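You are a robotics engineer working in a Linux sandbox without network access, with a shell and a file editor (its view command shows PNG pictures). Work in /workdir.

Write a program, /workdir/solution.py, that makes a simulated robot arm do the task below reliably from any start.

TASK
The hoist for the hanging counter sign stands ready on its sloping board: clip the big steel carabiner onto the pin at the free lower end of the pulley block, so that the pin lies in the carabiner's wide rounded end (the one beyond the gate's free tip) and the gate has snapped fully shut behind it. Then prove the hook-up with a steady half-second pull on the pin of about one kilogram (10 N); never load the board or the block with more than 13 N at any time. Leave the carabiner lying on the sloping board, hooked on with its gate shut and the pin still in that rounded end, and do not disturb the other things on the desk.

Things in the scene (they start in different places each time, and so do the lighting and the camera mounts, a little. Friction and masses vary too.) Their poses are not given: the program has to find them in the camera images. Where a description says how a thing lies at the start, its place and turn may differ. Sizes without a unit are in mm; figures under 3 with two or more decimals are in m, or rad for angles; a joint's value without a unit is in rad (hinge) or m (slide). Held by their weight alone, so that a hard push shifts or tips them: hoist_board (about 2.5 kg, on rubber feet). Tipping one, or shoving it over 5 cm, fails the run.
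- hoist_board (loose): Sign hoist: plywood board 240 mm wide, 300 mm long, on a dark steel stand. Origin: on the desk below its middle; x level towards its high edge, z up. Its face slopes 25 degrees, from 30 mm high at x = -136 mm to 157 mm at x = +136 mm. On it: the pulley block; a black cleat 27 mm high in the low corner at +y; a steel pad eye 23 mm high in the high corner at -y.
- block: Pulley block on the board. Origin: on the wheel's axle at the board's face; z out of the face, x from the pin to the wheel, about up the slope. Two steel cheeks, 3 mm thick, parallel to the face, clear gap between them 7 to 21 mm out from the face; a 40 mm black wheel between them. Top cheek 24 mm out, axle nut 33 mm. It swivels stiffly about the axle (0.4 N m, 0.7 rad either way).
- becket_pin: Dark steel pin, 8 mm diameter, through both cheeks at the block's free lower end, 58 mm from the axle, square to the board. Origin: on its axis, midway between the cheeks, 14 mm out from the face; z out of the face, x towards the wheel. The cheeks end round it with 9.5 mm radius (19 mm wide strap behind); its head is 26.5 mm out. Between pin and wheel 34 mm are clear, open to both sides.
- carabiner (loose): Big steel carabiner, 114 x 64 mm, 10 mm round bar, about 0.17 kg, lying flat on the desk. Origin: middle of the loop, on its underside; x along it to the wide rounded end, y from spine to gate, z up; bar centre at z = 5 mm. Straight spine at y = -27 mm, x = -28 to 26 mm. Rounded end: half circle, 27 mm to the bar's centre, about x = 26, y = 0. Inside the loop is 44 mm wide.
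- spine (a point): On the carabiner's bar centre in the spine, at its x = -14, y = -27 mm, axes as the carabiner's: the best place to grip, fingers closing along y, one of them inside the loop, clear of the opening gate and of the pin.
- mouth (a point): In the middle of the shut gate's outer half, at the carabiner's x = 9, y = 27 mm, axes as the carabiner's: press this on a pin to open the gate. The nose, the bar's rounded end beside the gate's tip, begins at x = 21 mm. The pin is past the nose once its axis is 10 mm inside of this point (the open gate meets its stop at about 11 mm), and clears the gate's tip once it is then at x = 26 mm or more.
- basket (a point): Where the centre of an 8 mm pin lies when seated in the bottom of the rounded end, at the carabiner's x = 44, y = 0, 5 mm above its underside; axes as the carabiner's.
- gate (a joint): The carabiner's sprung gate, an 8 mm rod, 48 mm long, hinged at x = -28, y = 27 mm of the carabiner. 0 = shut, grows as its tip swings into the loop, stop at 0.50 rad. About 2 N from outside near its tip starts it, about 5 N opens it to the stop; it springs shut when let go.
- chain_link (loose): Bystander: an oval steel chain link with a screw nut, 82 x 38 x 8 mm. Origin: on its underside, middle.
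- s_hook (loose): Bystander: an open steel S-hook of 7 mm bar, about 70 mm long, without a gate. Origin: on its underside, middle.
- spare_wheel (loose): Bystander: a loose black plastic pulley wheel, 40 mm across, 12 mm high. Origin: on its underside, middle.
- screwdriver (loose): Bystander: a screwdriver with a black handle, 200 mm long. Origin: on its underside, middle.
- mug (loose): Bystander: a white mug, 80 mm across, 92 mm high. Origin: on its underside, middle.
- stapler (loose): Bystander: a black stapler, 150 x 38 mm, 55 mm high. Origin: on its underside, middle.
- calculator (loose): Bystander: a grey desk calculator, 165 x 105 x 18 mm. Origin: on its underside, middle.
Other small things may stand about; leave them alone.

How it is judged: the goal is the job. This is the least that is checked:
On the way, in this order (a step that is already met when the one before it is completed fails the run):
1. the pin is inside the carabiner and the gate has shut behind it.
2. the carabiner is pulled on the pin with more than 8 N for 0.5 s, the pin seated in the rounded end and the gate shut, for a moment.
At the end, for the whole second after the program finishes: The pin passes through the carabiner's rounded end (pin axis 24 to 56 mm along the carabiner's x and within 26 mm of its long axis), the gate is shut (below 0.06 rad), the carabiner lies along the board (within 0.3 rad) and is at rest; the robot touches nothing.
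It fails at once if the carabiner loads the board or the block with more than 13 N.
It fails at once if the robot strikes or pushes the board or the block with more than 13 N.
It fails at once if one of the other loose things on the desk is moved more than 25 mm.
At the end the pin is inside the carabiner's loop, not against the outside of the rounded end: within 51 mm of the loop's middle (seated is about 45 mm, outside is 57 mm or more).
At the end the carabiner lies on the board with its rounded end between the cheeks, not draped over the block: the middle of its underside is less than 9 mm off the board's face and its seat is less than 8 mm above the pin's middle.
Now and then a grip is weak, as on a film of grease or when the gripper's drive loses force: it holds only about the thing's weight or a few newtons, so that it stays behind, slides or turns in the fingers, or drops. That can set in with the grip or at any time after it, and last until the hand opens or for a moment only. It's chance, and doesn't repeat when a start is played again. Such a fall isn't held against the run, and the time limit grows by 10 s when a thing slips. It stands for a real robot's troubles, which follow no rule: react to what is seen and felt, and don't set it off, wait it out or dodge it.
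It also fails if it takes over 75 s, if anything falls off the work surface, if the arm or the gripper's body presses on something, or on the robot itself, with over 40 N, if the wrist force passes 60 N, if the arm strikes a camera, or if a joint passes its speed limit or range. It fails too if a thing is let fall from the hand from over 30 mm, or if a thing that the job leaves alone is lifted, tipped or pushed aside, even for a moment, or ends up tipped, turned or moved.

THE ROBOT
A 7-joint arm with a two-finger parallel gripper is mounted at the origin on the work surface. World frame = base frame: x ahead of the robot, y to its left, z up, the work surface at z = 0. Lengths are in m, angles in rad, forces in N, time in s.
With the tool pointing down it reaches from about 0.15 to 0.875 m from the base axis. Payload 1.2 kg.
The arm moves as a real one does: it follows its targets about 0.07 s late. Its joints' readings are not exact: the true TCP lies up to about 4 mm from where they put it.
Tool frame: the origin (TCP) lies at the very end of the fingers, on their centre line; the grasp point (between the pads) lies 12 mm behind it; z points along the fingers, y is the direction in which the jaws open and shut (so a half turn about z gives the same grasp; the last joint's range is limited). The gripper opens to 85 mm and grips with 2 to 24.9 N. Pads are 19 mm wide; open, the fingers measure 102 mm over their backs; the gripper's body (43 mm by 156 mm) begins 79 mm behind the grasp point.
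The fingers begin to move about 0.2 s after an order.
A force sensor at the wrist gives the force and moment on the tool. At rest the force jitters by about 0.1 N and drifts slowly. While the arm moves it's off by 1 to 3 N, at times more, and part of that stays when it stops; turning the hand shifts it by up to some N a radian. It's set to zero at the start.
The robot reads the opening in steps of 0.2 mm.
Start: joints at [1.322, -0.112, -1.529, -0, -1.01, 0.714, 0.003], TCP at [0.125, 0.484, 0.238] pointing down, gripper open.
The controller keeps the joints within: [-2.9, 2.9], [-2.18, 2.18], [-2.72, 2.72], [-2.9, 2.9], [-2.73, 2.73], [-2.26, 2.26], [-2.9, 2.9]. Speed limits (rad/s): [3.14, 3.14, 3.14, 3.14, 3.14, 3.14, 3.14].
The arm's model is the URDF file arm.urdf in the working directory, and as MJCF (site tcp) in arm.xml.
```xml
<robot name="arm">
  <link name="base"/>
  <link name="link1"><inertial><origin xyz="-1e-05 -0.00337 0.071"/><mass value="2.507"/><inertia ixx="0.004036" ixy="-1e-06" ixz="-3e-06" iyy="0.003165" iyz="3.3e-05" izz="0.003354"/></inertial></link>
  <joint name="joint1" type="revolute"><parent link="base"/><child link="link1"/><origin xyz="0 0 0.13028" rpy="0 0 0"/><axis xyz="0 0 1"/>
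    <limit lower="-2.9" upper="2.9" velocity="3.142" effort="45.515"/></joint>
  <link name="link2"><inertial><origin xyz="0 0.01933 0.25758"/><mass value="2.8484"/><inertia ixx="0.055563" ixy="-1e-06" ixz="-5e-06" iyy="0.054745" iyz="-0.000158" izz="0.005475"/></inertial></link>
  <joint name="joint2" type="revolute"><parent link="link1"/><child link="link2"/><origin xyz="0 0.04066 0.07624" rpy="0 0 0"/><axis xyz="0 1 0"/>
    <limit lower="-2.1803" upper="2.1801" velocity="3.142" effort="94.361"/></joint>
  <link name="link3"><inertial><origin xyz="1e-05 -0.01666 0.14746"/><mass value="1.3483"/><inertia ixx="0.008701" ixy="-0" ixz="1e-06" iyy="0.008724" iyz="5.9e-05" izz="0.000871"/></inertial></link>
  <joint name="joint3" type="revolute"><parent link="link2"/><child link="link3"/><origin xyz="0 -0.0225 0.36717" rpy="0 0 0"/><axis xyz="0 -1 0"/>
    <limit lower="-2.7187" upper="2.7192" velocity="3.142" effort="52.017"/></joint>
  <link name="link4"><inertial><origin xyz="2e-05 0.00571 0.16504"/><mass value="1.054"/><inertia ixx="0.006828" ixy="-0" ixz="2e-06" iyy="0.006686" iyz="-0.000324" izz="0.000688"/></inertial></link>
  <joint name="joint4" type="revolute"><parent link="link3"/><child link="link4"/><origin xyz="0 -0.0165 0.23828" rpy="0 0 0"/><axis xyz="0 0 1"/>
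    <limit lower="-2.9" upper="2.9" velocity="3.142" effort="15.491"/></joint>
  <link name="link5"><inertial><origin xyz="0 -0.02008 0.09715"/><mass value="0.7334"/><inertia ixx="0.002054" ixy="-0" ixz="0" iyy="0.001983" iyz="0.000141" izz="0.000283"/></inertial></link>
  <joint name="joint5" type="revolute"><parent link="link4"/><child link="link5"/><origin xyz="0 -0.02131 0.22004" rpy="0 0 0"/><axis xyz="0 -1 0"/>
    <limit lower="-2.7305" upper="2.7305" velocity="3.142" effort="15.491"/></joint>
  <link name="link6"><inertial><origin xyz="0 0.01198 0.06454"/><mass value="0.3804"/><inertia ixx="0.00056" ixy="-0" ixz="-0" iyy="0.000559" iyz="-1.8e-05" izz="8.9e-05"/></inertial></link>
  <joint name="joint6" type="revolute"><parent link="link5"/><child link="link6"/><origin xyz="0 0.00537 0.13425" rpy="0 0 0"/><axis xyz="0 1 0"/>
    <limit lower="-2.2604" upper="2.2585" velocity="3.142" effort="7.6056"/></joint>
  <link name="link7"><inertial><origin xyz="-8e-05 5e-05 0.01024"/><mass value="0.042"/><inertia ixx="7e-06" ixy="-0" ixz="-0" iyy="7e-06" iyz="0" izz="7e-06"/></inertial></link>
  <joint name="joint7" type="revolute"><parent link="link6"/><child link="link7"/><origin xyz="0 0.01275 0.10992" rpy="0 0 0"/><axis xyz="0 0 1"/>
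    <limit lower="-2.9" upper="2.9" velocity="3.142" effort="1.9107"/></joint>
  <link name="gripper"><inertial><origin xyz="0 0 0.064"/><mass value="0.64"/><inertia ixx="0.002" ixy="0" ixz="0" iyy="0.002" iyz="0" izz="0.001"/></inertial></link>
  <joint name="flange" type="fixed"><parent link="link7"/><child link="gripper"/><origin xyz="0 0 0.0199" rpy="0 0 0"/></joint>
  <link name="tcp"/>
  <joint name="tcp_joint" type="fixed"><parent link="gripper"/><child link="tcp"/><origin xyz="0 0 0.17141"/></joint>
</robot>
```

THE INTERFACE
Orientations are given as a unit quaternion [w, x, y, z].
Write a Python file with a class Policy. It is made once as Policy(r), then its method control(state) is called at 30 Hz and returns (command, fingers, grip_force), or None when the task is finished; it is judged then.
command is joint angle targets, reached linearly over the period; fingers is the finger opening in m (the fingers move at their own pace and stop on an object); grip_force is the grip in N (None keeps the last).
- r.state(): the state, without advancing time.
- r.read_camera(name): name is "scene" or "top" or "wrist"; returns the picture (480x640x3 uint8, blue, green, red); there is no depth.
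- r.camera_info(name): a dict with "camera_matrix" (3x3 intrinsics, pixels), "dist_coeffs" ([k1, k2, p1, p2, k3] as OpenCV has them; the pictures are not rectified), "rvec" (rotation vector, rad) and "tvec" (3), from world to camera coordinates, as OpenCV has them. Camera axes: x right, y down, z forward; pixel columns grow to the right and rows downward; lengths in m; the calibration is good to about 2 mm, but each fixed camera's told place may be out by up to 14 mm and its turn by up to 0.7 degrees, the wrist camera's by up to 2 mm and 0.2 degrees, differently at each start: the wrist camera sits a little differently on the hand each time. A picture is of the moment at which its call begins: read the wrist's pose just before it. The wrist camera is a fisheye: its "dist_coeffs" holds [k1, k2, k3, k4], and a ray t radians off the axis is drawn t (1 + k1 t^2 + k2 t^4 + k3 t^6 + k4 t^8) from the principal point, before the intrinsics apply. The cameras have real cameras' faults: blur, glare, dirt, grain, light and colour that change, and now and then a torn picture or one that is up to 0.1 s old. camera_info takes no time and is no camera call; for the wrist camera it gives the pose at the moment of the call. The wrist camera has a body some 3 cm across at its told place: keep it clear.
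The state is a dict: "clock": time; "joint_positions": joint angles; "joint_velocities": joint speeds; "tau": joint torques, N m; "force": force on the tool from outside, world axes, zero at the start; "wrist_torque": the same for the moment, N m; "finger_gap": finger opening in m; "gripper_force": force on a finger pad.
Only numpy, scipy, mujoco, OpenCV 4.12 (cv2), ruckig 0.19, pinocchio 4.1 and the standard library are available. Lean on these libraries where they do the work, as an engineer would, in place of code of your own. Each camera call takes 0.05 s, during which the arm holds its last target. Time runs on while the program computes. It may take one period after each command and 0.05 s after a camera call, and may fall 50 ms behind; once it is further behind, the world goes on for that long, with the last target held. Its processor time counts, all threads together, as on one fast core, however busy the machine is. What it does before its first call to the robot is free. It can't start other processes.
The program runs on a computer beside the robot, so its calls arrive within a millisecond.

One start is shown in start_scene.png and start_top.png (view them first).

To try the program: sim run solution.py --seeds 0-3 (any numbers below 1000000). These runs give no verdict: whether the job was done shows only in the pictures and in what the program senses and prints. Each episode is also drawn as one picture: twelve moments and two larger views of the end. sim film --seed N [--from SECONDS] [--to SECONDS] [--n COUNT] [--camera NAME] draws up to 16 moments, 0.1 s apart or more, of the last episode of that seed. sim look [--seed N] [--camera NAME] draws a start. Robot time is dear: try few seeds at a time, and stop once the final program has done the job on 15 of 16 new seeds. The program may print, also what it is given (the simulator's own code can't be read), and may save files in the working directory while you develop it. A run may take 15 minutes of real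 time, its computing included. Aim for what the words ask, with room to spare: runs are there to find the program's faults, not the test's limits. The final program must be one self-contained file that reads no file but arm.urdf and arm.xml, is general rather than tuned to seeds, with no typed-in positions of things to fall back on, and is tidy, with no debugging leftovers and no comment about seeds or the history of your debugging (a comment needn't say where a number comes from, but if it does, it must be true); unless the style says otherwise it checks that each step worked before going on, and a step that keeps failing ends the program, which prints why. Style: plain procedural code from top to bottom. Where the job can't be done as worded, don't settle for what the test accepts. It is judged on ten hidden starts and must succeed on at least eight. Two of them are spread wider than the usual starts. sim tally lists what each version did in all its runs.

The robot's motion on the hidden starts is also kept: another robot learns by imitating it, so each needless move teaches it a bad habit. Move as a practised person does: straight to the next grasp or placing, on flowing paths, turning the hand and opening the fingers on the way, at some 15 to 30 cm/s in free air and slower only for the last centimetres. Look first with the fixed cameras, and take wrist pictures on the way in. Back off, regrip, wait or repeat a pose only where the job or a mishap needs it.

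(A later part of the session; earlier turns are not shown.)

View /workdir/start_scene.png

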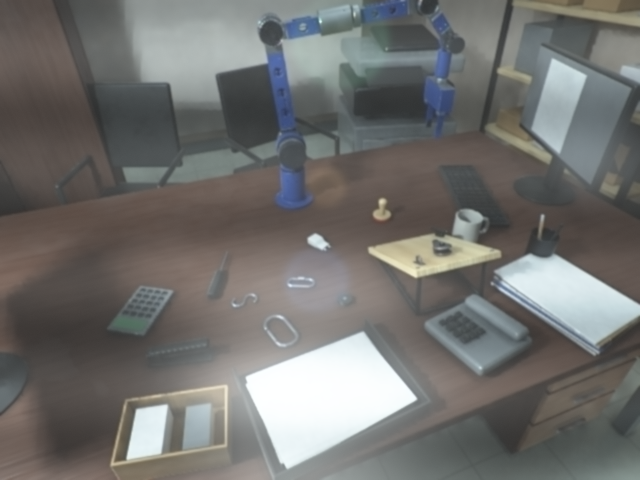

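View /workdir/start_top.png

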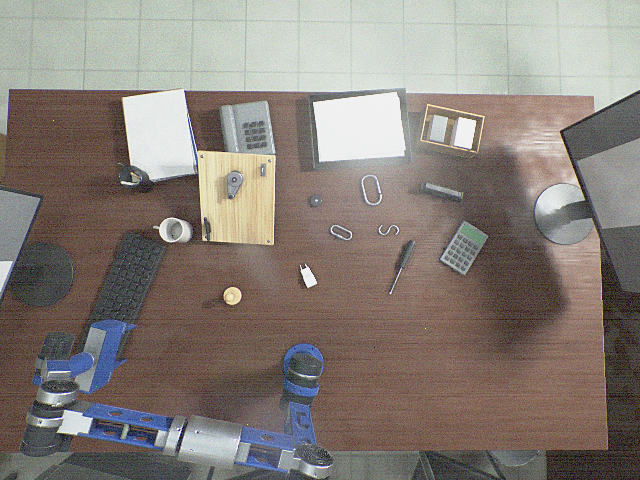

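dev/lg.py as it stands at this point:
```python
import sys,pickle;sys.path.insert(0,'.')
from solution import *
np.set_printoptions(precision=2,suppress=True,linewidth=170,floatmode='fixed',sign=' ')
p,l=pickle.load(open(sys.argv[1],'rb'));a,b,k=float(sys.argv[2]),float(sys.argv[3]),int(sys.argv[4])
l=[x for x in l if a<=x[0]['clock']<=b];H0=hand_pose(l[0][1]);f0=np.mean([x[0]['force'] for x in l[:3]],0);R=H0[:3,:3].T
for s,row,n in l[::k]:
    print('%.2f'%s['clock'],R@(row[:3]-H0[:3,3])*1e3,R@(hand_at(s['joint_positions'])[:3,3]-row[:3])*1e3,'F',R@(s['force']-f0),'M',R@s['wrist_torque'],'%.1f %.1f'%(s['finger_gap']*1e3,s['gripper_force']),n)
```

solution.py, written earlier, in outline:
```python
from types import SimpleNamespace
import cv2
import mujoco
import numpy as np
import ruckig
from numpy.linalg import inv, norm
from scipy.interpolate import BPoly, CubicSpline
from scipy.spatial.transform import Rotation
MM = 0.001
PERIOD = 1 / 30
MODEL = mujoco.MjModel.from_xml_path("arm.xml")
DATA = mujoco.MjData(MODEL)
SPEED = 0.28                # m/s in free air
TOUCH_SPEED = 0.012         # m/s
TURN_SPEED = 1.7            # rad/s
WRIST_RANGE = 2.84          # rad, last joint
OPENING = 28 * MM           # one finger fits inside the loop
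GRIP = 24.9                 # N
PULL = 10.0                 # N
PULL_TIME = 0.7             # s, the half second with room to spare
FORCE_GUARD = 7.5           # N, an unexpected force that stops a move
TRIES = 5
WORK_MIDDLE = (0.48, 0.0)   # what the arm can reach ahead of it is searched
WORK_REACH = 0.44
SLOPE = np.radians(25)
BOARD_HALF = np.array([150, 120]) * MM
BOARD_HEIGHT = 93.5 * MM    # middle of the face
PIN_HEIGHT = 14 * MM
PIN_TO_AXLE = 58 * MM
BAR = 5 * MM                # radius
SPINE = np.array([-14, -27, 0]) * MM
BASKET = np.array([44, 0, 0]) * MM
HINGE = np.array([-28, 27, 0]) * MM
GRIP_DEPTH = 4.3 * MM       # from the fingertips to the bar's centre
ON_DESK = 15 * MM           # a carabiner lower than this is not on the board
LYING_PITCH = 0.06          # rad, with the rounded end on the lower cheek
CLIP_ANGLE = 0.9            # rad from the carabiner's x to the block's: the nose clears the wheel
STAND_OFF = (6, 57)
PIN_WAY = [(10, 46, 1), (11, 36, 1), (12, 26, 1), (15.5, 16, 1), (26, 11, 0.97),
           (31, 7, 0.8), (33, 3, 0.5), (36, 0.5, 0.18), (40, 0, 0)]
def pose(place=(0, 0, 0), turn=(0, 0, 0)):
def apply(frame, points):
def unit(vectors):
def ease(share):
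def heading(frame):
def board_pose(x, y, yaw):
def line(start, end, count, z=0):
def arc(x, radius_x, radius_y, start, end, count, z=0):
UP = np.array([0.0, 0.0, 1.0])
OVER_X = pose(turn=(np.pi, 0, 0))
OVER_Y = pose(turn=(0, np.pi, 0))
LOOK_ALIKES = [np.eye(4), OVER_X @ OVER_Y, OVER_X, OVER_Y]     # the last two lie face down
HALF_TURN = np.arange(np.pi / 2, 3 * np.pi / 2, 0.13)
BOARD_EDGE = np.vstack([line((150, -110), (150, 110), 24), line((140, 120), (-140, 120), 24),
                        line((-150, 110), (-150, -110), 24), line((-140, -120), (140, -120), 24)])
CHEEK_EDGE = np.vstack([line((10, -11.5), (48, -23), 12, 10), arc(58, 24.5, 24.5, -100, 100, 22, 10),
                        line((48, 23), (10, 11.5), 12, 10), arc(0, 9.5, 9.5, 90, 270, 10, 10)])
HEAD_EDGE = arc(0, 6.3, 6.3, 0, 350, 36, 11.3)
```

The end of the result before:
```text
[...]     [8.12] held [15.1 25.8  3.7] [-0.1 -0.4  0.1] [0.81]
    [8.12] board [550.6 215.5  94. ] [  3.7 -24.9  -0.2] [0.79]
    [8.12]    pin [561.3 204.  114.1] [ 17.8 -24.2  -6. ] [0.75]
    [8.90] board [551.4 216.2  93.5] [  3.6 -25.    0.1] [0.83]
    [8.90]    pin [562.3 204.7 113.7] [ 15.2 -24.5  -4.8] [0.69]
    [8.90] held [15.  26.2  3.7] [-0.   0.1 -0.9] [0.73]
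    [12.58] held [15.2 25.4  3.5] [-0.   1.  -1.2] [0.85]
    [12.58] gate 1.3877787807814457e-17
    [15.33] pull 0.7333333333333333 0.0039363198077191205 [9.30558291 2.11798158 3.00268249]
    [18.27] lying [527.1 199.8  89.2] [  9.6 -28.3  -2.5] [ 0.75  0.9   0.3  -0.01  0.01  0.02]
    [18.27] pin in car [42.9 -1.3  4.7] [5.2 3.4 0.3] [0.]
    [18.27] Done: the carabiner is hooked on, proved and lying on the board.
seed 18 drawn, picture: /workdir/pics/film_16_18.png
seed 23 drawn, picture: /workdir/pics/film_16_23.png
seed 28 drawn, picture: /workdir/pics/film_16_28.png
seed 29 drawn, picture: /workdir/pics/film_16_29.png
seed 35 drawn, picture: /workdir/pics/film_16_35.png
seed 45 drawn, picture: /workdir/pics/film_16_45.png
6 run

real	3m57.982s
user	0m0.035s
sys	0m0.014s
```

```bash
cd /workdir; cat > dev/t5.py <<'E'
import sys,pickle;sys.path.insert(0,'.')
from solution import *
out=[]
for f,ts in(('16615568',(5.72,7.78,13.91)),('16615557',(4.83,6.18,29.5)),('16615560',(5.13,7.93,17.28)),('16615567',(5.33,6.88,12.54))):
  p,l=pickle.load(open(f'data/r{f}.pkl','rb'));row=[]
  for t in ts:
    n,s,i,im=min(p,key=lambda x:abs(x[1]['clock']-t))
    v=make_view(im,i,hand_at(s['joint_positions']),s['finger_gap'])
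    z=lambda a:cv2.resize(a[200:360,310:470],(320,320),interpolation=cv2.INTER_CUBIC)
    c=z(im);cv2.drawContours(c,cv2.findContours((z(v.clear)<.5).astype('B'),1,1)[0],-1,(0,0,255))
    row+=[c,cv2.cvtColor(np.clip(z(v.grey)*700+200,0,255).astype('B'),8)]
  out.append(np.hstack(row))
cv2.imwrite('m.png',np.vstack(out))
E
python3 dev/t5.py; python3 dev/lg.py data/r16743935.pkl 7.9 8.6 1;python3 dev/lg.py data/r16743935.pkl 8.9 18 3
```

View /workdir/m.png

```text
7.92 [ 0.00  0.00  0.00] [ 18.92 -12.99   7.25] F [ 0.60  0.29 -0.61] M [-0.27  0.09  0.01] 9.2 24.9 carry
7.95 [-6.04  4.14 -1.42] [ 18.85 -12.95   7.45] F [-0.98 -0.20  0.00] M [-0.28  0.10  0.01] 9.2 24.9 carry
7.98 [-12.06   8.26  -2.95] [ 18.78 -12.90   7.68] F [ 0.38 -0.09  0.61] M [-0.28  0.10  0.01] 9.2 24.9 carry
8.02 [-18.06  12.38  -4.58] [ 18.67 -12.86   8.14] F [-0.12 -0.88 -0.32] M [-0.30  0.10  0.02] 9.2 24.9 carry
8.05 [-24.02  16.47  -6.34] [ 18.59 -12.73   8.81] F [-0.35 -1.18 -0.27] M [-0.34  0.09  0.01] 9.2 24.9 carry
8.08 [-29.96  20.56  -8.24] [ 18.55 -12.29   9.44] F [-0.70 -0.91  0.20] M [-0.29  0.10  0.02] 9.2 24.9 carry
8.12 [-35.80  24.67 -10.31] [ 18.35 -11.96  10.07] F [-1.19 -1.23 -0.22] M [-0.30  0.09  0.03] 9.2 24.9 carry
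8.20 [-41.49  28.85 -12.59] [10.46 -7.93  9.30] F [-3.25 -0.38 -0.64] M [-0.21  0.42  0.07] 9.2 24.9 carry
8.23 [-47.02  33.07 -15.16] [ 15.69 -11.31  10.70] F [-0.54 -1.97 -0.54] M [-0.42  0.09  0.02] 9.2 24.9 carry
8.27 [-52.39  37.32 -18.07] [ 21.18 -13.47  11.62] F [ 3.79 -3.13 -1.99] M [-0.47 -0.35 -0.01] 9.2 24.9 carry
8.30 [-57.46  41.50 -21.41] [ 21.53 -13.63  12.84] F [-0.50 -2.37 -0.43] M [-0.41 -0.05  0.02] 9.2 24.9 carry
8.33 [-62.09  45.50 -25.28] [ 18.47 -12.32  14.22] F [-4.00 -0.36 -0.07] M [-0.23  0.42  0.04] 9.2 24.9 carry
8.37 [-66.06  49.17 -29.92] [ 15.95 -11.20  15.98] F [-1.38 -0.61 -0.22] M [-0.32 -0.01  0.05] 9.2 24.9 carry
8.40 [-68.94  52.23 -35.31] [11.91 -9.69 17.93] F [-0.65 -1.29 -0.01] M [-0.31  0.01  0.04] 9.2 24.9 carry
8.43 [-70.36  54.35 -40.75] [ 7.86 -7.85 18.96] F [-2.77 -0.28  0.31] M [-0.23  0.22  0.10] 9.2 24.9 carry
8.47 [-70.67  55.68 -45.61] [ 4.78 -6.62 18.43] F [-0.42 -0.76 -0.09] M [-0.26  0.06  0.06] 9.2 24.9 carry
8.50 [-70.39  56.53 -49.59] [ 1.38 -6.05 16.40] F [-1.93 -1.35 -0.59] M [-0.30  0.20  0.07] 9.2 24.9 carry
8.53 [-69.95  57.13 -52.58] [-0.95 -5.85 13.46] F [-2.32 -0.20 -0.90] M [-0.31  0.21  0.08] 9.2 24.9 carry
8.57 [-69.50  57.58 -54.60] [-1.91 -5.94 10.20] F [-1.54 -0.46 -1.30] M [-0.33  0.16  0.09] 9.2 24.9 carry
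8.60 [-69.12  57.91 -55.81] [-2.20 -6.17  7.07] F [-1.33 -0.91 -1.54] M [-0.35  0.13  0.06] 9.2 24.9 carry
8.90 [ 0.00  0.00  0.00] [ 0.62 -1.23  0.22] F [ 0.02  0.04 -0.20] M [-0.23  0.26  0.07] 9.2 24.9 clip/follow
9.05 [-0.25  0.38 -0.16] [ 1.16 -1.59 -0.02] F [-0.04  0.03  0.06] M [-0.24  0.27  0.07] 9.2 24.9 clip/follow
9.15 [-1.26  1.94 -0.80] [ 2.24 -2.72  0.53] F [ 0.03 -0.06  0.27] M [-0.25  0.26  0.07] 9.2 24.9 clip/follow
9.25 [-2.79  4.36 -1.77] [ 2.97 -3.37  1.02] F [-0.02  0.13 -0.44] M [-0.25  0.28  0.07] 9.2 24.9 clip/follow
9.35 [-4.35  6.92 -2.75] [ 2.84 -2.43  1.31] F [ 0.69  0.34  0.62] M [-0.24  0.26  0.06] 9.2 24.9 clip/follow
9.45 [-5.82  9.55 -3.67] [ 2.45 -2.00  1.22] F [ 0.34  0.23  0.66] M [-0.24  0.26  0.07] 9.2 24.9 clip/follow
9.55 [-7.14 12.31 -4.47] [ 1.99 -1.89  0.95] F [ 0.08  0.18 -0.01] M [-0.25  0.26  0.06] 9.2 24.9 clip/follow
9.65 [-8.12 15.26 -5.03] [ 0.99 -2.61  0.27] F [ 0.65  0.22  0.26] M [-0.23  0.26  0.06] 9.2 24.9 clip/follow
9.75 [-8.54 18.39 -5.19] [-0.75 -4.27 -0.70] F [ 0.67  0.22  0.13] M [-0.27  0.29  0.07] 9.2 24.9 clip/follow
9.85 [-8.46 21.55 -4.99] [-1.01 -3.90 -0.44] F [ 0.58 -0.13  0.47] M [-0.25  0.28  0.06] 9.2 24.9 clip/follow
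9.95 [-8.30 24.70 -4.75] [-0.40 -2.67  0.03] F [ 0.74  0.34 -0.14] M [-0.26  0.26  0.05] 9.2 24.9 clip/follow
10.05 [-8.38 27.87 -4.68] [-0.08 -2.92  0.02] F [-0.17 -0.71  0.33] M [-0.40  0.29  0.07] 9.2 24.9 clip/follow
10.15 [-8.63 31.03 -4.71] [-0.32 -5.39 -0.60] F [ 0.37 -2.34 -0.05] M [-0.65  0.25 -0.00] 9.2 24.9 clip/follow
10.25 [-8.91 34.18 -4.77] [-0.21 -5.54 -0.37] F [ 0.44 -2.34 -0.05] M [-0.73  0.23 -0.01] 9.2 24.9 clip/follow
10.35 [-9.24 37.34 -4.78] [-0.22 -5.53 -0.23] F [ 0.72 -3.38  0.03] M [-0.77  0.28 -0.03] 9.2 24.9 clip/follow
10.45 [-9.91 40.43 -4.76] [-0.08 -5.42 -0.27] F [ 0.41 -3.59  0.37] M [-0.83  0.31 -0.01] 9.2 24.9 clip/follow
10.55 [-11.30  43.26  -4.74] [ 0.49 -4.90 -0.21] F [ 0.14 -3.31 -0.45] M [-0.89  0.36 -0.01] 9.2 24.9 clip/follow
10.65 [-13.58  45.44  -4.72] [ 1.31 -3.84 -0.10] F [-0.06 -3.32 -0.22] M [-0.90  0.41 -0.02] 9.2 24.9 clip/follow
10.75 [-16.34  46.97  -4.71] [ 1.07 -2.46 -0.04] F [-2.18 -2.27  0.04] M [-0.73  0.72  0.06] 9.2 24.9 clip/follow
10.85 [-19.31  48.04  -4.70] [ 1.91  5.65  1.89] F [ 1.10  1.03  0.42] M [-0.14  0.20  0.06] 9.2 24.9 clip/follow
10.95 [-22.23  48.56  -4.70] [ 2.84  5.66  1.78] F [ 0.26 -0.62 -0.41] M [-0.33  0.31  0.06] 9.2 24.9 clip/follow
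11.05 [-22.41  47.50  -4.71] [ 3.05  7.84  1.81] F [ 0.98  0.71  0.88] M [-0.23  0.22  0.06] 9.2 24.9 clip/follow
11.15 [-20.94  46.06  -4.71] [-0.03  8.31  1.02] F [-0.54  0.93  0.10] M [-0.20  0.38  0.10] 9.2 24.9 clip/follow
11.25 [-19.24  44.60  -4.72] [-0.28  7.90  0.34] F [ 0.56 -0.18 -0.08] M [-0.26  0.26  0.09] 9.2 24.9 clip/follow
11.35 [-17.43  43.13  -4.72] [-0.30  8.01  0.43] F [-0.10 -0.26  0.10] M [-0.26  0.26  0.10] 9.2 24.9 clip/follow
11.45 [-15.57  41.66  -4.73] [-0.16  8.32  0.69] F [-0.62 -0.45 -0.28] M [-0.27  0.26  0.11] 9.2 24.9 clip/follow
11.55 [-13.68  40.19  -4.74] [-0.09  8.40  0.69] F [-0.42 -0.24  0.05] M [-0.27  0.24  0.12] 9.2 24.9 clip/follow
11.65 [-11.78  38.70  -4.75] [-0.02  8.48  0.68] F [-0.31 -0.08  0.14] M [-0.24  0.25  0.10] 9.2 24.9 clip/follow
11.75 [-9.88 37.19 -4.75] [ 0.04  8.52  0.67] F [-0.63  0.34  0.34] M [-0.26  0.24  0.12] 9.2 24.9 clip/follow
11.85 [-7.99 35.63 -4.76] [ 0.05  8.46  0.64] F [-0.42 -0.47  0.08] M [-0.27  0.25  0.10] 9.2 24.9 clip/follow
11.95 [-6.13 34.00 -4.77] [ 0.11  8.49  0.65] F [-0.19  0.04  0.26] M [-0.26  0.24  0.11] 9.2 24.9 clip/follow
12.05 [-4.36 32.23 -4.77] [ 0.31  8.70  0.72] F [-0.20  0.15 -0.20] M [-0.28  0.24  0.11] 9.2 24.9 clip/follow
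12.15 [-2.75 30.27 -4.78] [ 0.53  8.88  0.66] F [-0.34 -0.51  0.28] M [-0.27  0.24  0.11] 9.2 24.9 clip/follow
12.25 [-1.59 28.59 -4.79] [ 0.96  8.48  0.62] F [-0.05  0.00  0.12] M [-0.26  0.23  0.11] 9.2 24.9 clip/follow
12.35 [-1.18 27.96 -4.79] [ 2.05  7.18  0.59] F [-1.08 -0.00  0.10] M [-0.27  0.23  0.13] 9.2 24.9 clip/follow
12.45 [-1.15 27.92 -4.79] [ 2.96  4.87  0.21] F [-0.64 -0.35 -0.45] M [-0.25  0.23  0.12] 9.2 24.9 gate_is_shut
12.55 [-1.15 27.92 -4.79] [ 2.81  1.71 -0.48] F [ 0.24 -0.99 -0.27] M [-0.32  0.17  0.11] 9.2 24.9 gate_is_shut
12.70 [-2.02 27.09 -4.77] [ 1.94  2.15 -0.19] F [ 0.08 -0.29  0.31] M [-0.22  0.23  0.11] 9.2 24.9 prove
12.80 [-2.88 26.25 -4.75] [ 1.30  1.48 -0.36] F [-0.36 -0.15 -0.07] M [-0.27  0.23  0.12] 9.2 24.9 prove
12.90 [-3.74 25.42 -4.74] [ 1.11  1.07 -0.39] F [-0.28 -0.32  0.32] M [-0.26  0.23  0.12] 9.2 24.9 prove
13.00 [-4.60 24.59 -4.74] [ 1.38  1.54 -0.15] F [ 0.01  0.09  0.08] M [-0.15  0.14  0.09] 9.2 24.9 prove
13.10 [-5.47 23.75 -4.74] [ 1.99  2.29  0.29] F [ 0.95  0.87  0.17] M [-0.01  0.08  0.10] 9.2 24.9 prove
13.20 [-6.33 22.92 -4.76] [ 2.63  3.08  0.67] F [ 1.52  1.47 -0.21] M [ 0.10 -0.06  0.06] 9.2 24.9 prove
13.30 [-7.19 22.09 -4.78] [ 3.64  3.81  0.76] F [ 1.37  1.54 -0.11] M [ 0.14 -0.06  0.06] 9.2 24.9 prove
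13.40 [-8.06 21.25 -4.83] [ 4.34  4.60  0.96] F [ 2.74  3.09 -0.44] M [ 0.37 -0.24  0.02] 9.2 24.9 prove
13.50 [-8.92 20.42 -4.92] [ 4.83  5.49  1.43] F [ 3.62  3.92 -1.05] M [ 0.53 -0.47 -0.03] 9.2 25.0 prove
13.60 [-9.78 19.59 -5.04] [ 5.52  6.42  1.85] F [ 3.93  3.76 -1.24] M [ 0.49 -0.52 -0.05] 9.2 25.0 prove
13.70 [-10.65  18.75  -5.16] [ 6.20  7.36  2.10] F [ 4.31  3.91 -1.20] M [ 0.47 -0.58 -0.07] 9.2 25.0 prove
13.80 [-11.46  17.97  -5.29] [ 6.82  8.20  2.46] F [ 4.70  4.55 -1.54] M [ 0.60 -0.69 -0.09] 9.2 25.0 prove
13.90 [-12.12  17.33  -5.44] [ 7.32  8.89  2.85] F [ 5.06  5.07 -1.36] M [ 0.68 -0.76 -0.11] 9.2 25.0 prove
14.00 [-12.67  16.80  -5.58] [ 7.75  9.46  3.16] F [ 5.33  5.19 -1.42] M [ 0.73 -0.82 -0.12] 9.2 25.1 prove
14.10 [-13.04  16.44  -5.75] [ 8.03  9.86  3.41] F [ 5.83  5.57 -1.54] M [ 0.76 -0.86 -0.13] 9.2 25.1 prove
14.20 [-13.37  16.13  -5.92] [  8.32  10.19   3.60] F [ 5.91  5.80 -1.62] M [ 0.79 -0.89 -0.13] 9.2 25.1 prove
14.30 [-13.67  15.83  -6.10] [  8.61  10.46   3.73] F [ 5.86  5.70 -1.74] M [ 0.83 -0.91 -0.13] 9.2 25.1 prove
14.40 [-13.90  15.61  -6.27] [  8.85  10.68   3.86] F [ 6.13  5.92 -1.54] M [ 0.85 -0.92 -0.14] 9.2 25.1 prove
14.50 [-14.14  15.39  -6.43] [  9.10  10.89   3.97] F [ 6.06  5.96 -1.56] M [ 0.88 -0.93 -0.14] 9.2 25.1 prove
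14.60 [-14.35  15.18  -6.60] [  9.31  11.09   4.07] F [ 6.20  6.04 -1.40] M [ 0.91 -0.96 -0.14] 9.2 25.1 prove
14.70 [-14.50  15.03  -6.75] [  9.48  11.23   4.16] F [ 6.18  5.99 -1.30] M [ 0.93 -0.95 -0.14] 9.2 25.1 prove
14.80 [-14.64  14.90  -6.90] [  9.62  11.37   4.24] F [ 6.18  6.23 -1.16] M [ 0.94 -0.96 -0.13] 9.2 25.1 prove
14.90 [-14.77  14.78  -7.04] [  9.74  11.48   4.32] F [ 6.39  6.32 -1.33] M [ 0.96 -0.96 -0.14] 9.2 25.1 prove
15.00 [-14.89  14.66  -7.19] [  9.86  11.61   4.39] F [ 6.03  6.49 -1.34] M [ 0.96 -0.98 -0.14] 9.2 25.1 prove
15.10 [-15.01  14.54  -7.33] [  9.99  11.73   4.45] F [ 6.10  6.26 -1.24] M [ 0.98 -0.98 -0.13] 9.2 25.1 prove
15.20 [-15.12  14.44  -7.47] [ 10.10  11.83   4.50] F [ 6.36  6.77 -1.15] M [ 0.99 -0.99 -0.13] 9.2 25.1 prove
15.30 [-15.18  14.38  -7.59] [ 10.16  11.89   4.55] F [ 6.53  6.62 -1.25] M [ 1.00 -0.99 -0.14] 9.2 25.1 prove
15.40 [-13.02  16.46  -7.58] [ 8.01  9.79  4.50] F [ 6.22  6.56 -0.95] M [ 0.99 -0.98 -0.14] 9.2 25.1 prove
15.50 [-10.87  18.55  -7.58] [ 5.94  7.72  3.65] F [ 5.88  5.58 -0.18] M [ 0.86 -0.90 -0.14] 9.2 25.1 prove
15.60 [-8.71 20.63 -7.58] [ 3.85  5.73  2.86] F [ 5.18  3.44  1.13] M [ 0.63 -0.77 -0.12] 9.2 25.1 prove
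15.70 [-6.57 22.70 -7.57] [ 1.93  3.77  2.15] F [ 3.96  3.44  1.11] M [ 0.49 -0.55 -0.06] 9.2 25.0 prove
15.80 [-4.57 24.63 -7.57] [ 0.19  1.69  1.45] F [ 3.36  3.50  1.13] M [ 0.54 -0.50 -0.03] 9.2 25.0 prove
15.90 [-2.63 26.51 -7.57] [-1.40 -0.49  0.72] F [ 3.23  3.59  1.44] M [ 0.56 -0.45 -0.01] 9.2 24.9 prove
16.00 [-1.08 28.00 -7.57] [-2.47 -2.20  0.00] F [ 2.08  2.38  1.83] M [ 0.43 -0.28  0.03] 9.2 24.9 prove
16.10 [-0.02 29.03 -7.57] [-3.20 -3.27 -0.61] F [ 1.33  1.46  2.51] M [ 0.26 -0.12  0.06] 9.2 24.9 prove
16.20 [ 0.74 29.76 -7.56] [-3.89 -4.00 -0.81] F [ 1.08  0.80  3.23] M [ 0.22 -0.09  0.07] 9.2 24.9 prove
16.30 [ 0.97 29.98 -7.59] [-3.98 -4.13 -0.88] F [ 0.41 -0.02  3.53] M [ 0.01  0.03  0.09] 9.2 24.9 lay_down/move/follow
16.40 [ 0.99 30.00 -7.98] [-3.71 -4.14 -0.51] F [-0.32 -0.91  3.35] M [-0.07  0.12  0.09] 9.2 24.9 lay_down/move/follow
16.50 [ 1.04 30.06 -9.10] [-1.91 -1.95  1.27] F [-0.05 -0.83  1.60] M [-0.18  0.21  0.13] 9.2 24.9 lay_down/move/follow
16.60 [  1.12  30.14 -10.58] [-0.44 -0.06  1.97] F [-0.03 -0.91  1.56] M [-0.16  0.18  0.13] 9.2 24.9 lay_down/move/follow
16.70 [  1.18  30.21 -11.87] [-0.67 -0.00  1.31] F [-0.57 -1.17  2.75] M [-0.14  0.15  0.12] 9.2 24.9 lay_down/move/follow
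16.80 [  1.21  30.24 -12.50] [-0.61  0.02  1.18] F [-0.41 -1.99  5.77] M [-0.30  0.22  0.11] 9.2 24.9 lay_down/move/follow
16.90 [  0.20  29.64 -10.85] [ 0.46  0.67 -0.51] F [-0.65 -1.96  4.80] M [-0.32  0.27  0.13] 9.2 24.9 lay_down/move/follow/give_way
17.00 [ -0.28  28.97 -11.30] [ 0.54  1.26  0.36] F [ 0.09 -0.30  1.92] M [-0.15  0.20  0.12] 9.2 24.9 withdraw/let_go
17.10 [ -0.28  28.97 -11.30] [ 0.24  0.87  0.20] F [ 0.15 -0.36  2.78] M [-0.12  0.20  0.12] 9.2 24.9 withdraw/let_go
17.20 [ -0.28  28.97 -11.30] [ 0.24  0.87  0.20] F [ 0.07 -0.44  2.67] M [-0.11  0.18  0.12] 9.2 24.9 withdraw/let_go
17.30 [ -0.28  28.97 -11.30] [ 0.17  0.43 -0.03] F [ 0.27 -0.54  1.60] M [-0.14  0.15  0.11] 17.3 0.0 withdraw/let_go
17.40 [ -0.15  29.06 -10.44] [ 0.02  0.32 -0.94] F [ 0.48 -0.22  1.61] M [-0.13  0.15  0.10] 26.2 0.0 withdraw/move/follow
17.50 [ 0.80 29.71 -4.40] [-0.89 -0.70 -6.27] F [ 0.09  0.50  1.39] M [-0.12  0.15  0.11] 27.9 0.0 withdraw/move/follow
17.60 [  3.01  31.22   9.65] [ -3.80  -5.38 -16.06] F [-0.18 -0.60  0.59] M [-0.16  0.17  0.10] 28.0 0.0 withdraw/move/follow
17.70 [  5.88  33.20  27.99] [ -3.46  -7.27 -21.01] F [-0.50 -0.17  0.67] M [-0.14  0.16  0.11] 28.0 0.0 withdraw/move/follow
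17.80 [  8.76  35.18  46.33] [ -1.74  -4.80 -19.34] F [-0.18 -0.29  1.23] M [-0.13  0.14  0.10] 28.0 0.0 withdraw/move/follow
17.90 [ 10.97  36.69  60.39] [ -1.36  -1.84 -13.67] F [ 0.82 -0.63  1.51] M [-0.13  0.15  0.09] 28.0 0.0 withdraw/move/follow
18.00 [ 11.91  37.34  66.42] [-1.19  1.18 -4.96] F [ 0.42  0.01  2.21] M [-0.14  0.13  0.09] 28.0 0.0 withdraw/move/follow
```

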